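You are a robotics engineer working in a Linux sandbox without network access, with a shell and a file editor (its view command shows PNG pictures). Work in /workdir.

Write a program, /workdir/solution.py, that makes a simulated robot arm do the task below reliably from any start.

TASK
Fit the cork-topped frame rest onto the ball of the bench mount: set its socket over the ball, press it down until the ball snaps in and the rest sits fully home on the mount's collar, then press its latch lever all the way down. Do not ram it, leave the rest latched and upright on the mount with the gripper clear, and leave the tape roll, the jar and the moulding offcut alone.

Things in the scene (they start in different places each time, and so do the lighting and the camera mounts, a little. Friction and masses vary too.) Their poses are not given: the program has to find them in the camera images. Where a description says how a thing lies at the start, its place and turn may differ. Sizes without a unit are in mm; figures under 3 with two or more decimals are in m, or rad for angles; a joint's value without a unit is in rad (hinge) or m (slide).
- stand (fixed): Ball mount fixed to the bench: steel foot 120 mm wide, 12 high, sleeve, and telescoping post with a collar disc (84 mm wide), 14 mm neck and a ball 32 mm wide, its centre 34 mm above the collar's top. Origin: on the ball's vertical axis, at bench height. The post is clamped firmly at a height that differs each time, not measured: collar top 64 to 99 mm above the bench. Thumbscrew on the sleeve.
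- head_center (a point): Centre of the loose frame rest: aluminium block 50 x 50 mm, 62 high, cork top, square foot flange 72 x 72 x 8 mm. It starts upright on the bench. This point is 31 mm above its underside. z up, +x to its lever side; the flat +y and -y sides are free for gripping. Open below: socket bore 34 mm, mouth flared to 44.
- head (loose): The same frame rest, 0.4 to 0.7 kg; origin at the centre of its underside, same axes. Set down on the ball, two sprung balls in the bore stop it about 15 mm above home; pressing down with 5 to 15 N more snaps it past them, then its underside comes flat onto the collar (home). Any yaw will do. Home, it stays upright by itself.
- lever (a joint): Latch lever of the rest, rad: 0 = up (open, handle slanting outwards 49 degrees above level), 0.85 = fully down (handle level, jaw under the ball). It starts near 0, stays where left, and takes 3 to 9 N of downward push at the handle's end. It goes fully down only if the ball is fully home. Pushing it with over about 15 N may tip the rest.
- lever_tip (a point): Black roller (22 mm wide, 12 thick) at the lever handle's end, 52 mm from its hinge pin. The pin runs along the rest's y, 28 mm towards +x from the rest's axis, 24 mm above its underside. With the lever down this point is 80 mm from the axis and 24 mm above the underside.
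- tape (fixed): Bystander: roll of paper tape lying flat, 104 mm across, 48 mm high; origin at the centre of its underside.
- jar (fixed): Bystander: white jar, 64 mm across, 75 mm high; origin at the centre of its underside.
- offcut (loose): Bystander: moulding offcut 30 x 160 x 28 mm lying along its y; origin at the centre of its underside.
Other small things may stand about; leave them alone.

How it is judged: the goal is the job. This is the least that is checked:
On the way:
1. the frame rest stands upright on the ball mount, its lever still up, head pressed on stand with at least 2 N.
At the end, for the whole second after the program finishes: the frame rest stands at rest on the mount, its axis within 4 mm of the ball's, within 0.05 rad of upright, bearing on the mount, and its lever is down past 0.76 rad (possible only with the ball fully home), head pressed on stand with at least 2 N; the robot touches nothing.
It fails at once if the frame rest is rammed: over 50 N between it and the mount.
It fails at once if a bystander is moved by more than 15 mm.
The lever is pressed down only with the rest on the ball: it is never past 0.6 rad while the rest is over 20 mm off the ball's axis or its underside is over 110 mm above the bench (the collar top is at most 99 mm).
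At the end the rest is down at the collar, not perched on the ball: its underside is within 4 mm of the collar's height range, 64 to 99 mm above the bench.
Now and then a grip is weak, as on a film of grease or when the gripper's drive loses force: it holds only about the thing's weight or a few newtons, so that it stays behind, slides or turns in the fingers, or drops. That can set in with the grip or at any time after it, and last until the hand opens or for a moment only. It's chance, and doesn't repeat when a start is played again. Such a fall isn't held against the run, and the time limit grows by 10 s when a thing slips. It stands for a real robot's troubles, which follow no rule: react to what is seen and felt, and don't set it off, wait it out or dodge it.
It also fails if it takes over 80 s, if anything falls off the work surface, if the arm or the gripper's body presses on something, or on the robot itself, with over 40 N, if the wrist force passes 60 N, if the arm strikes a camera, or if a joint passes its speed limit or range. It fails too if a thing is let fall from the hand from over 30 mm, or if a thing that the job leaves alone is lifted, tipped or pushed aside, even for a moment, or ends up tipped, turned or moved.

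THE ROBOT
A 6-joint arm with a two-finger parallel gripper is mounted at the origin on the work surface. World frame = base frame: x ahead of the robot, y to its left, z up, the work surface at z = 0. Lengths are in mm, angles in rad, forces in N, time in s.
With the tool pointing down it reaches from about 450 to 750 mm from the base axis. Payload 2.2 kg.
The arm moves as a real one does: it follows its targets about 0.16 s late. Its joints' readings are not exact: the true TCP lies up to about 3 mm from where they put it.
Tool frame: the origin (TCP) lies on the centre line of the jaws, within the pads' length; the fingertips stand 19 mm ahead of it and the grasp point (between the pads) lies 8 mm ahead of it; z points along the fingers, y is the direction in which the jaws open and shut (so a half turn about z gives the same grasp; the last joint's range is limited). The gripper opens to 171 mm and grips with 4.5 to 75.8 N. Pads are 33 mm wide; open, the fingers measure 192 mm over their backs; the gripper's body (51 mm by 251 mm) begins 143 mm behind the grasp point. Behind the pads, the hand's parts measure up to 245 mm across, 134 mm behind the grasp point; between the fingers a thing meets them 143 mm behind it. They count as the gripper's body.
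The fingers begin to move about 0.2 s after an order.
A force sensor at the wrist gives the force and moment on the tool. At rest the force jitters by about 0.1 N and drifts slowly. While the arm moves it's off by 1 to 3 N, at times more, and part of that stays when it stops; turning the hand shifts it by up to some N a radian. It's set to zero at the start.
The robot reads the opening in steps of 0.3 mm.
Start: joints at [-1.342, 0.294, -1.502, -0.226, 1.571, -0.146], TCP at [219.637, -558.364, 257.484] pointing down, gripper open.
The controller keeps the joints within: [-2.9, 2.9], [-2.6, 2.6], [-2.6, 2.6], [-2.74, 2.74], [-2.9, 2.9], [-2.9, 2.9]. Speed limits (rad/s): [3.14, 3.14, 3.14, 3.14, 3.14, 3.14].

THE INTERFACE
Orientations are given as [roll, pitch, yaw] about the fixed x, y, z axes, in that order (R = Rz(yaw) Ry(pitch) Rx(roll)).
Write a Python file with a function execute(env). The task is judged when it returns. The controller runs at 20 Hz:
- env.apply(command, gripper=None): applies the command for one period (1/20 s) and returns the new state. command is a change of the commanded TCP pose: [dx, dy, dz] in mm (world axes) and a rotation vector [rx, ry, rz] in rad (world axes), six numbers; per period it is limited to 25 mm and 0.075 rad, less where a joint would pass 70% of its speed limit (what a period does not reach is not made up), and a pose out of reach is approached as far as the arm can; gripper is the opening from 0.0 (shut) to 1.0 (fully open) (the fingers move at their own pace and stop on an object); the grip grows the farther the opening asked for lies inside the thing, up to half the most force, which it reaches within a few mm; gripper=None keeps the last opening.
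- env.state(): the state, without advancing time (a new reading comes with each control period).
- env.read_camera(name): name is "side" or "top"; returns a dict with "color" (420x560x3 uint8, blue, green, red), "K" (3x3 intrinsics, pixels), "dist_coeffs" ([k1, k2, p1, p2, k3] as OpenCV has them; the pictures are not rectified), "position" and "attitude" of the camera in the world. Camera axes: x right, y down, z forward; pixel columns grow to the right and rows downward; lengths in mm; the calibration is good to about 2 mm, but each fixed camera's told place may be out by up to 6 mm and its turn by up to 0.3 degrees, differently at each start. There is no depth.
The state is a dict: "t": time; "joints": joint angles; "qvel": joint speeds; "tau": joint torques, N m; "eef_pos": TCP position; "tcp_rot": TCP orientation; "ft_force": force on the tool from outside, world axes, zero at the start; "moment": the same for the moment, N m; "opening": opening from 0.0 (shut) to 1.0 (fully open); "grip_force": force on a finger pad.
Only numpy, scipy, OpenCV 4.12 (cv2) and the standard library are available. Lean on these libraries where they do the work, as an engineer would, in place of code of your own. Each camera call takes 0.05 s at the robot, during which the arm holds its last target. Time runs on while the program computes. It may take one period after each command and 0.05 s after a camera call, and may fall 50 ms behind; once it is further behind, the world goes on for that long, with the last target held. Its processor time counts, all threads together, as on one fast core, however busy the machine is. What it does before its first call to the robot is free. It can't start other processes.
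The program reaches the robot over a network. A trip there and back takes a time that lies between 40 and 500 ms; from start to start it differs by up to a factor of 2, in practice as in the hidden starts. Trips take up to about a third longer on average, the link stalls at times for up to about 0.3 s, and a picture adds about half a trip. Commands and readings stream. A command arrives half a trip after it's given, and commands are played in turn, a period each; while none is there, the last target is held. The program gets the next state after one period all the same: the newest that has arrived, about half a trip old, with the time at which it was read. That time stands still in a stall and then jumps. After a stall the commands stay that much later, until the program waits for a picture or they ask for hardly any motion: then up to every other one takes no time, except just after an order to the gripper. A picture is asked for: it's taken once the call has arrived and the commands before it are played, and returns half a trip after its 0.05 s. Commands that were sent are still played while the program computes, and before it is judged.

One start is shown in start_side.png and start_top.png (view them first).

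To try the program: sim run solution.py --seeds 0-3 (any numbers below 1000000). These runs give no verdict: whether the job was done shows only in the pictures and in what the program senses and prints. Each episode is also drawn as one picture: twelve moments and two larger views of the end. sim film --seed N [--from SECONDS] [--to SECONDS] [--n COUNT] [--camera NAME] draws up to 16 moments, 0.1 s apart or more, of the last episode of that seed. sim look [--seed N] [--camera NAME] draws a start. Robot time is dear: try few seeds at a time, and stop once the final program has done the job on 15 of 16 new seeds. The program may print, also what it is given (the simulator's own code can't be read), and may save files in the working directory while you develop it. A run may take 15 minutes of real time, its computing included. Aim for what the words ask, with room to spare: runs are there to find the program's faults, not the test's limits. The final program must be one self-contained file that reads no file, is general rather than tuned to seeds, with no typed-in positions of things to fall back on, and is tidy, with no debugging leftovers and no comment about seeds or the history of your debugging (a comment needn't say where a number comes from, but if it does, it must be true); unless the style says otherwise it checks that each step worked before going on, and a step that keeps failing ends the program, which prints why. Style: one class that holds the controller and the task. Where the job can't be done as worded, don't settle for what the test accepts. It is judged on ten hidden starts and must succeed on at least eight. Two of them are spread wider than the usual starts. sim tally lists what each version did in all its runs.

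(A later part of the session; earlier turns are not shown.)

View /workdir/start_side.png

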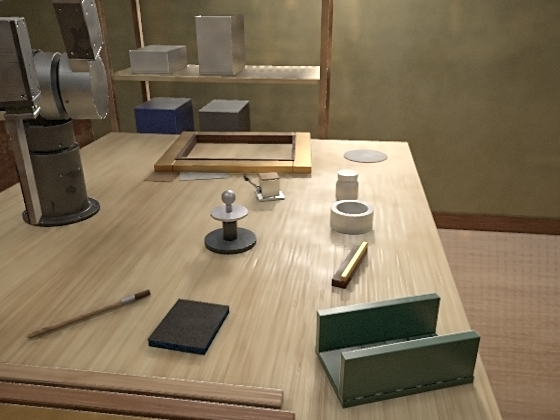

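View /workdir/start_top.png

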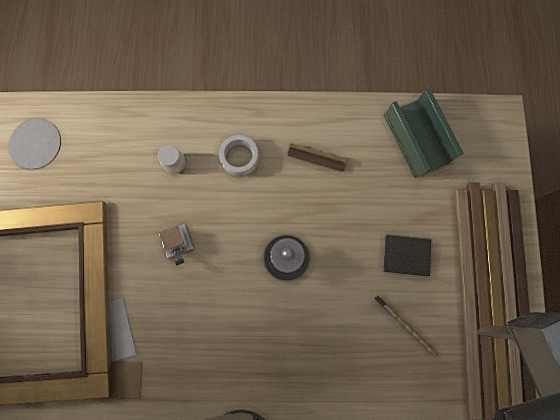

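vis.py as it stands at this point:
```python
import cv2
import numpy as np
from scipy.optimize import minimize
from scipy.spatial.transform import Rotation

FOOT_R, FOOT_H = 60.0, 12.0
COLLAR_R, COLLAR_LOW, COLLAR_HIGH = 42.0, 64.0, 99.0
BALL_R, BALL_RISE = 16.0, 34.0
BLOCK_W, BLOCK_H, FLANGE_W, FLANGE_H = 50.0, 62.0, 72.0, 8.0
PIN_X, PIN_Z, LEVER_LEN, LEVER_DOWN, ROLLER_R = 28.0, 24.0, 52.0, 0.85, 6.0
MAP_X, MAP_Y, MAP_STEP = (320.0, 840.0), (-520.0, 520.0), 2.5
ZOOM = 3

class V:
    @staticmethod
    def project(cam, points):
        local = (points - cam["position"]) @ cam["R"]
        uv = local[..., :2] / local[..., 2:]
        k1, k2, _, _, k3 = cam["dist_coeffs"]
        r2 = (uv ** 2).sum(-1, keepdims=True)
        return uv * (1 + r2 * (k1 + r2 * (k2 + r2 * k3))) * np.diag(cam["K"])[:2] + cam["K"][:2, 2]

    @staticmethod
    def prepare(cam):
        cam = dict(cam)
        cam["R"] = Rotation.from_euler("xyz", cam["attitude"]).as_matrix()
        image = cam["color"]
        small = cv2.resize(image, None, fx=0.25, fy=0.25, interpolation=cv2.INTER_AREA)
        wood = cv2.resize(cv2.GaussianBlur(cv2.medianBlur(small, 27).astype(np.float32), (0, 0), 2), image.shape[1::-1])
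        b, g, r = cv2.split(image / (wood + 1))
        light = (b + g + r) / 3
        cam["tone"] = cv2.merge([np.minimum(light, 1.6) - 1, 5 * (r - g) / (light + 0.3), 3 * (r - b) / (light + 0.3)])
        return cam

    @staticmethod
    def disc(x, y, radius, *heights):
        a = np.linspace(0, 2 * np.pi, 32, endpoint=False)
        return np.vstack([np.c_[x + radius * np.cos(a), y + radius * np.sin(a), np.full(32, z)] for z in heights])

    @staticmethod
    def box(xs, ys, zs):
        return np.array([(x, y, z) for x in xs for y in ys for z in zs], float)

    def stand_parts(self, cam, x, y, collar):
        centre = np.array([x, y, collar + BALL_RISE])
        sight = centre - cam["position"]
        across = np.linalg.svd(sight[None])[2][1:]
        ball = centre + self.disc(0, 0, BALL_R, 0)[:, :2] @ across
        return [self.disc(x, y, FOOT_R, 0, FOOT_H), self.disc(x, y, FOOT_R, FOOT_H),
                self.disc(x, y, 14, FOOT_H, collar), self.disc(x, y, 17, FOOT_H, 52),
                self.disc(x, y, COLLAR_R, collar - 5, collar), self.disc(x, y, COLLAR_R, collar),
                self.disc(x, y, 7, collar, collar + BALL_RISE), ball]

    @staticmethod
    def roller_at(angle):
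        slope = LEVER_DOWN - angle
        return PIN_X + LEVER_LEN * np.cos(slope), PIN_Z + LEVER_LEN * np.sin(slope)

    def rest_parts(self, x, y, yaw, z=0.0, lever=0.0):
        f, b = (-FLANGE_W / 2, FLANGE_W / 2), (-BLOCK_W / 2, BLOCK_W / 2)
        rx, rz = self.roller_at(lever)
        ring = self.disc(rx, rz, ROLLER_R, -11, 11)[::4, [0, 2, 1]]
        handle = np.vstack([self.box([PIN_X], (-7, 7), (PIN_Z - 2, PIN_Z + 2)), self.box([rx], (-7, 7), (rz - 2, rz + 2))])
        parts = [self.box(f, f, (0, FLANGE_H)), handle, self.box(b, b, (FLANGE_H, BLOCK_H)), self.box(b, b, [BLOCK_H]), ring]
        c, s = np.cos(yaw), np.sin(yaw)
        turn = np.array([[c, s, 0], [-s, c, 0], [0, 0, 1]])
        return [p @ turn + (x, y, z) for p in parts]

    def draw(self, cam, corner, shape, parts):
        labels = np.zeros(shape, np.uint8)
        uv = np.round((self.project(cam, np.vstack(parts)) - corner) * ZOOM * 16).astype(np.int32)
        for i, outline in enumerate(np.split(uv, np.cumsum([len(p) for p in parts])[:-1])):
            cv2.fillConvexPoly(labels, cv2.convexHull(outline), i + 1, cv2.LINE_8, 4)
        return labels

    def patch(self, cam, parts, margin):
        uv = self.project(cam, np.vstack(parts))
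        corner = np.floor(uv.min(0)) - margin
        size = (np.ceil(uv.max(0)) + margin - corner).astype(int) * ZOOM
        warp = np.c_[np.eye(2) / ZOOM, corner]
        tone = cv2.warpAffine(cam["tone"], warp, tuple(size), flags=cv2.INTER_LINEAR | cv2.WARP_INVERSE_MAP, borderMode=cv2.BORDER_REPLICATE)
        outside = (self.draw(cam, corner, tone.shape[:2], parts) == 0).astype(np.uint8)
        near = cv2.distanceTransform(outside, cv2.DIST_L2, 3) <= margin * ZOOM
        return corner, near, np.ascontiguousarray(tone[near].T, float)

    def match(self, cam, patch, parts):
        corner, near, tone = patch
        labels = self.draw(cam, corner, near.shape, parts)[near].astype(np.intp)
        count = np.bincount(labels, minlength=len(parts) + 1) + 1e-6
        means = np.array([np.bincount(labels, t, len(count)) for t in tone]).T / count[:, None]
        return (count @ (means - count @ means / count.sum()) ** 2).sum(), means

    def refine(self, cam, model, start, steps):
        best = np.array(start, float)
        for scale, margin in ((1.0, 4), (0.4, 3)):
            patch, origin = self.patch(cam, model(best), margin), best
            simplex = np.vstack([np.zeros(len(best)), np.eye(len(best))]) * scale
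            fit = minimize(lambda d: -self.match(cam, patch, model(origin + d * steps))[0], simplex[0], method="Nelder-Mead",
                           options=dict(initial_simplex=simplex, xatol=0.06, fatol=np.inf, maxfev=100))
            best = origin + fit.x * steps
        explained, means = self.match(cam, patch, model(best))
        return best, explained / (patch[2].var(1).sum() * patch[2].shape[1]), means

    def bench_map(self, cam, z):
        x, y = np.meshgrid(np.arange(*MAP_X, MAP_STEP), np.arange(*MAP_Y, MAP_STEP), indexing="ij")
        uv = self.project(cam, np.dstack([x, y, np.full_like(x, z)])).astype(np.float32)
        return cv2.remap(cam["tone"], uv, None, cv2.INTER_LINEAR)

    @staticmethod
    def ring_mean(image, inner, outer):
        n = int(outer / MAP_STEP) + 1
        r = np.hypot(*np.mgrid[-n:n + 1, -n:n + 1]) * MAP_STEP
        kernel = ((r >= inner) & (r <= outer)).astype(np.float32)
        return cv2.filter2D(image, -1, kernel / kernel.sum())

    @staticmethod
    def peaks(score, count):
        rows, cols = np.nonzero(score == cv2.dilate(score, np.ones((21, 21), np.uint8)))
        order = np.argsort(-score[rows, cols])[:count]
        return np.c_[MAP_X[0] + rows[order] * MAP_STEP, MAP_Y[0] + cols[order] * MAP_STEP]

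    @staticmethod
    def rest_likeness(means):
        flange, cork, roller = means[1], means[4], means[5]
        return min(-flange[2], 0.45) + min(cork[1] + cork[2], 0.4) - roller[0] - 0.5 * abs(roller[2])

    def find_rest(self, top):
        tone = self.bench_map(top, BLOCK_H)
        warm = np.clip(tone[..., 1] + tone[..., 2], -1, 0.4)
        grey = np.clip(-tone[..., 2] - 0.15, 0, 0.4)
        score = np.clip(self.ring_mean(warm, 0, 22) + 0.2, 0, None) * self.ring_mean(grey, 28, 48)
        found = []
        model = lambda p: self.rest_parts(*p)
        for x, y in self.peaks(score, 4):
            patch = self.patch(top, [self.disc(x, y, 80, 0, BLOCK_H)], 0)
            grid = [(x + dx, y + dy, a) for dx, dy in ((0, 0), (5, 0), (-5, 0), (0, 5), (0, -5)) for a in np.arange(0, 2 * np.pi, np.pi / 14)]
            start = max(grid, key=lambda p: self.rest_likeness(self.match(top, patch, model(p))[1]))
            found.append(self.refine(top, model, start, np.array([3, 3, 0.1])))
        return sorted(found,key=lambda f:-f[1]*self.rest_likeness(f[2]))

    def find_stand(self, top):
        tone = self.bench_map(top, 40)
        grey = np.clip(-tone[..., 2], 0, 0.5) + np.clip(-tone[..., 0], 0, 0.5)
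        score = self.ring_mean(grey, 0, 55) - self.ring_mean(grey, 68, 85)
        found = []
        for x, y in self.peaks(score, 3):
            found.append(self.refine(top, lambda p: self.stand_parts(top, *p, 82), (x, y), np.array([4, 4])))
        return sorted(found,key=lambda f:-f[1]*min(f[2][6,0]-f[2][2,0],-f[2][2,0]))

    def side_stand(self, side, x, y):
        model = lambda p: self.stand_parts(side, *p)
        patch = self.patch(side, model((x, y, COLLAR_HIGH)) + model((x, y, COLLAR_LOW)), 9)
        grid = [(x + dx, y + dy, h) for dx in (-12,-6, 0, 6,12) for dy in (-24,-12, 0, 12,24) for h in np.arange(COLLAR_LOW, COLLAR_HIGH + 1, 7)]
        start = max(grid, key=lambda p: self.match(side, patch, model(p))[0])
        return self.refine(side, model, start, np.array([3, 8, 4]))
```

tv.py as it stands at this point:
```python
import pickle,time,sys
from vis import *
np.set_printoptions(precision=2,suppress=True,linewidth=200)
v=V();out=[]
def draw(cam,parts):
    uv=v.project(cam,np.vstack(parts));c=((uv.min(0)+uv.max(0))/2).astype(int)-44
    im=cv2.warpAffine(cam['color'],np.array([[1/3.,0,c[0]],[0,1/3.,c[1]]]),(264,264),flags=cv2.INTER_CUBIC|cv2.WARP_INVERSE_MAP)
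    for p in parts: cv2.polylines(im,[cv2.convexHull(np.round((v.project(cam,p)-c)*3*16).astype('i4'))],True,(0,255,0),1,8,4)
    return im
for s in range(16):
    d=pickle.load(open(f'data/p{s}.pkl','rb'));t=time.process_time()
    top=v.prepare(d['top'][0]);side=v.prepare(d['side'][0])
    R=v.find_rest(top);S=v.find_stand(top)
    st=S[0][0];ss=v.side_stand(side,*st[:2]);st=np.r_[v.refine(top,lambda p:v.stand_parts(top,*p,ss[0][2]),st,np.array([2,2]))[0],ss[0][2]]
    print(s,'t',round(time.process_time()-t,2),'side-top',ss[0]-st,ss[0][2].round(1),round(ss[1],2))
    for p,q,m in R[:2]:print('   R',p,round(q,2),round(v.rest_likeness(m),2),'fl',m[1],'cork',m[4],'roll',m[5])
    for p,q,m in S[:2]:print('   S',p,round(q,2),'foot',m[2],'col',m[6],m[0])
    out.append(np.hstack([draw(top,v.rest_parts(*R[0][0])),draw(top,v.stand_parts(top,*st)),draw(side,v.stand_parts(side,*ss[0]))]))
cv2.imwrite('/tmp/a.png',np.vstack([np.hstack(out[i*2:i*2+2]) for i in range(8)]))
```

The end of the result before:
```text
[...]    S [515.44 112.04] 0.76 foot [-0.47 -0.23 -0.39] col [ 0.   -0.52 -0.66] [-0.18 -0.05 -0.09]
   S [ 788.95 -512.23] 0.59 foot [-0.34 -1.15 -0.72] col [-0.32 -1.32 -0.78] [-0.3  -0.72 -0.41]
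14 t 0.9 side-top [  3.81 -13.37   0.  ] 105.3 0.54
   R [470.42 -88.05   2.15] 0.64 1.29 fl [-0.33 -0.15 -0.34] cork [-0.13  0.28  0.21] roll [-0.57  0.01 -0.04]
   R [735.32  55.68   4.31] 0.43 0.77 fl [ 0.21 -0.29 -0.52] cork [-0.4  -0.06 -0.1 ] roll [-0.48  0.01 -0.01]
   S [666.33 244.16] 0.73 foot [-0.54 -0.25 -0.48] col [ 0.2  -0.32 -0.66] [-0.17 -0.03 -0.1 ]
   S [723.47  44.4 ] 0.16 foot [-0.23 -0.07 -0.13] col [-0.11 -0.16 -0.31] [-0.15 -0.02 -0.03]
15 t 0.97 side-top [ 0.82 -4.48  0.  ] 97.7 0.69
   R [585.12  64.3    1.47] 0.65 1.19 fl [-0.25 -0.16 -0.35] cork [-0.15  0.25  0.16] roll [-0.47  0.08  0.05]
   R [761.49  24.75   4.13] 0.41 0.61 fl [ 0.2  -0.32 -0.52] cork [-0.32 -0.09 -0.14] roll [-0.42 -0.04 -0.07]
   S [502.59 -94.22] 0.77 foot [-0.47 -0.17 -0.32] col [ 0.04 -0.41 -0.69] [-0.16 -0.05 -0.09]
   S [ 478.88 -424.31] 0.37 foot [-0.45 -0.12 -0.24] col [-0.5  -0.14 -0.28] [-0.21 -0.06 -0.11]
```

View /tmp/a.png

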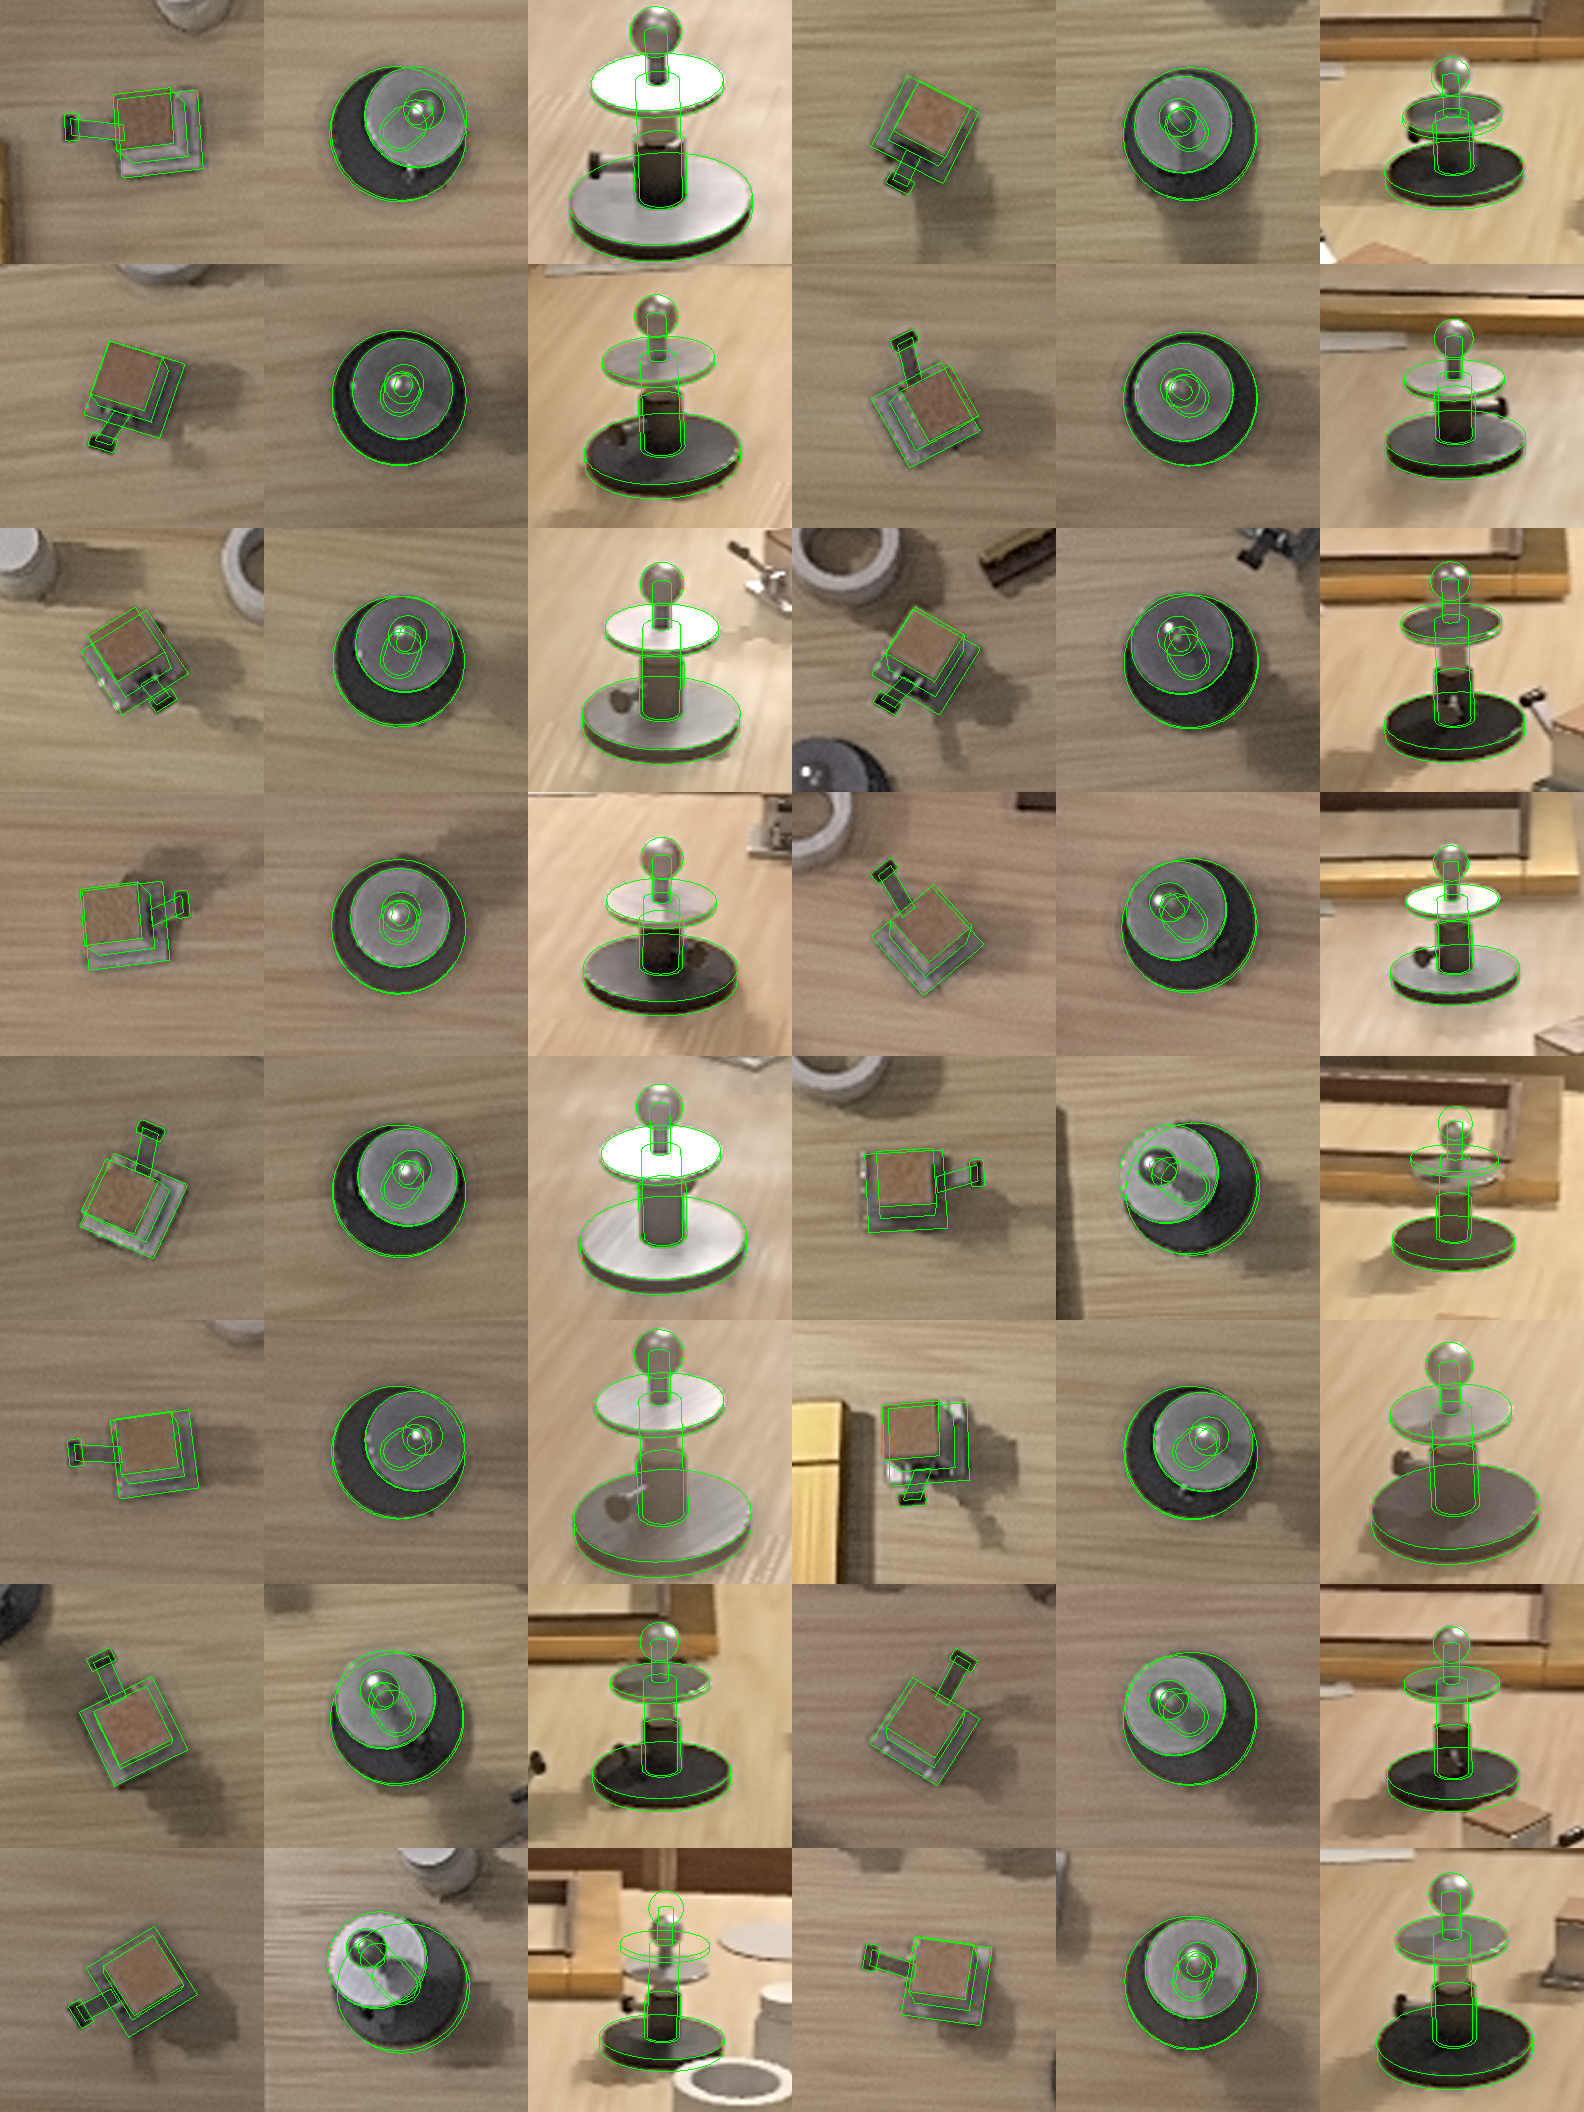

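```bash
cd /workdir; python3 - <<'E'
s=open('vis.py').read()
a=s.index('    def side_stand(')
s=s[:a]+'''    def side_stand(self, side, x, y):
        colour = cv2.cvtColor(side["color"].astype(np.float32) / 255, cv2.COLOR_BGR2Lab) * np.float32([1, 2, 2])
        def rim(points, keep):
            uv = self.project(side, points)
            along = np.roll(uv, -1, 0) - np.roll(uv, 1, 0)
            normal = along[:, ::-1] * (1, -1) / np.linalg.norm(along, axis=1, keepdims=True)
            return points[keep], normal[keep]
        def strength(outline, shifts):
            points, normal = outline
            uv = self.project(side, points + shifts[:, None])
            a, b = (cv2.remap(colour, (uv + k * normal).astype(np.float32), None, cv2.INTER_LINEAR) for k in (-0.8, 0.8))
            step = np.linalg.norm(a - b, axis=2)
            return (step / (step + 15)).mean(1)
        sine = np.sin(np.linspace(0, 2 * np.pi, 32, endpoint=False))
        foot = [rim(self.disc(x, y, FOOT_R, 0), sine < 0.1), rim(self.disc(x, y, FOOT_R, FOOT_H), sine < 0.9)]
        ball = self.stand_parts(side, x, y, 0)[-1]
        head = [rim(self.disc(x, y, COLLAR_R, 0), sine > -0.1), rim(self.disc(x, y, COLLAR_R, -5), sine < 0.1), rim(ball, ball[:, 2] > BALL_RISE - 13)]
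        best = np.array([0, 0, (COLLAR_LOW + COLLAR_HIGH) / 2])
        for reach, count in (((18, 32, 21), (19, 17, 22)), ((2, 4, 2), (7, 7, 7))):
            axes = [b + np.linspace(-r, r, n) for b, r, n in zip(best, reach, count)]
            grid = np.stack(np.meshgrid(*axes, indexing="ij"), -1).reshape(-1, 3)
            score = sum(strength(o, grid) for o in head)
            score += np.repeat(sum(strength(o, grid[::count[2]] * (1, 1, 0)) for o in foot), count[2])
            best = grid[score.argmax()]
        return best + (x, y, 0), score.max() / 5
'''
s=s.replace("- 0.5 * abs(roller[2])","- np.abs(roller[1:]).sum() / 2")
open('vis.py','w').write(s)
t=open('tv.py').read()
t=t.replace("    for p,q,m in R[:2]","    print('   top h',v.refine(top,lambda p:v.stand_parts(top,*p),st,np.array([2,2,6]))[0]-st,[round(q*v.rest_likeness(m),2) for p,q,m in R],[round(q*min(m[6,0]-m[2,0],-m[2,0]),2) for p,q,m in S])\n    for p,q,m in R[:0]").replace("S[:2]:","S[:0]:")
open('tv.py','w').write(t)
E
OMP_NUM_THREADS=1 python3 tv.py; python3 -c "
import cv2,numpy as np
a=cv2.imread('/tmp/a.png');c=[a[i*264:i*264+264,j*792+528:j*792+792] for i in range(8) for j in range(2)]
cv2.imwrite('/tmp/a.png',np.vstack([np.hstack(c[i*4:i*4+4]) for i in range(4)]))"
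```

View /tmp/a.png

```text
0 t 0.87 side-top [-4.53  1.33  0.  ] 95.2 0.62
   top h [ 0.7  -0.26 -5.86] [np.float64(0.96), np.float64(0.13), np.float64(0.04), np.float64(-0.13)] [np.float64(0.37), np.float64(-0.04), np.float64(-0.04)]
1 t 0.73 side-top [  8.12 -13.79   0.  ] 62.5 0.62
   top h [-1.55 -0.8  10.41] [np.float64(0.92), np.float64(0.56), np.float64(0.31), np.float64(-0.86)] [np.float64(0.31), np.float64(-0.02), np.float64(-0.03)]
2 t 0.71 side-top [-2.35 -0.1   0.  ] 86.5 0.57
   top h [-0.12  0.04  3.54] [np.float64(1.01), np.float64(0.25), np.float64(0.0), np.float64(-0.0)] [np.float64(0.27), np.float64(-0.03), np.float64(-0.03)]
3 t 0.7 side-top [ 5.24 -7.99  0.  ] 66.5 0.57
   top h [-0.8  -0.98 11.24] [np.float64(1.0), np.float64(0.3), np.float64(0.13), np.float64(-0.31)] [np.float64(0.36), np.float64(0.09), np.float64(-0.03)]
4 t 0.62 side-top [2.57 0.15 0.  ] 82.5 0.59
   top h [ 0.5  -0.41 -2.72] [np.float64(0.91), np.float64(0.36), np.float64(0.27), np.float64(0.2)] [np.float64(0.27), np.float64(-0.02), np.float64(-0.05)]
5 t 0.71 side-top [-1.51  6.88  0.  ] 98.5 0.59
   top h [-0.6  -0.43  3.45] [np.float64(0.79), np.float64(0.35), np.float64(0.24), np.float64(-0.01)] [np.float64(0.21), np.float64(0.02), np.float64(-0.02)]
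6 t 0.7 side-top [3.91 5.7  0.  ] 67.8 0.57
   top h [0.01 0.06 0.74] [np.float64(0.88), np.float64(0.2), np.float64(0.07), np.float64(0.0)] [np.float64(0.37), np.float64(-0.01), np.float64(-0.04)]
7 t 0.71 side-top [-2.63  7.95  0.  ] 82.5 0.63
   top h [ 0.48  0.67 -3.94] [np.float64(0.88), np.float64(0.63), np.float64(0.15), np.float64(-0.01)] [np.float64(0.32), np.float64(-0.03), np.float64(-0.04)]
8 t 0.66 side-top [-0.1  -2.39  0.  ] 79.2 0.58
   top h [ 0.01  0.01 -0.6 ] [np.float64(1.04), np.float64(0.29), np.float64(0.01), np.float64(-0.09)] [np.float64(0.47), np.float64(-0.02), np.float64(-0.03)]
9 t 0.69 side-top [-13.71   2.41   0.  ] 79.2 0.56
   top h [-0.13 -0.09  1.37] [np.float64(0.72), np.float64(0.33), np.float64(0.31), np.float64(-0.29)] [np.float64(0.44), np.float64(-0.02), np.float64(-0.03)]
10 t 0.72 side-top [-1.49 11.41  0.  ] 97.8 0.51
   top h [  0.81  -1.41 -11.26] [np.float64(0.93), np.float64(0.31), np.float64(-0.12), np.float64(-0.41)] [np.float64(0.25), np.float64(-0.02), np.float64(-0.02)]
11 t 0.66 side-top [4.44 6.37 0.  ] 85.2 0.49
   top h [ 0.31 -0.26 -3.48] [np.float64(0.81), np.float64(0.3), np.float64(0.03), np.float64(-0.05)] [np.float64(0.36), np.float64(-0.01), np.float64(-0.04)]
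12 t 0.72 side-top [-9.26  1.91  0.  ] 93.2 0.57
   top h [0. 0. 0.] [np.float64(0.92), np.float64(0.28), np.float64(0.12), np.float64(-0.12)] [np.float64(0.34), np.float64(0.01), np.float64(-0.02)]
13 t 0.75 side-top [-7.79  4.79  0.  ] 99.2 0.56
   top h [ 0.37  0.17 -0.93] [np.float64(0.76), np.float64(0.23), np.float64(-0.19), np.float64(-0.28)] [np.float64(0.36), np.float64(0.01), np.float64(-0.02)]
14 t 0.71 side-top [ -1.23 -18.53   0.  ] 82.5 0.57
   top h [ 0.01  0.14 -0.54] [np.float64(0.82), np.float64(0.33), np.float64(-0.06), np.float64(-0.45)] [np.float64(0.39), np.float64(0.02), np.float64(-0.02)]
15 t 0.68 side-top [-0.24 -0.4   0.  ] 95.8 0.56
   top h [-0.17 -0.11  3.31] [np.float64(0.75), np.float64(0.24), np.float64(0.05), np.float64(-0.74)] [np.float64(0.36), np.float64(-0.02), np.float64(-0.03)]
```

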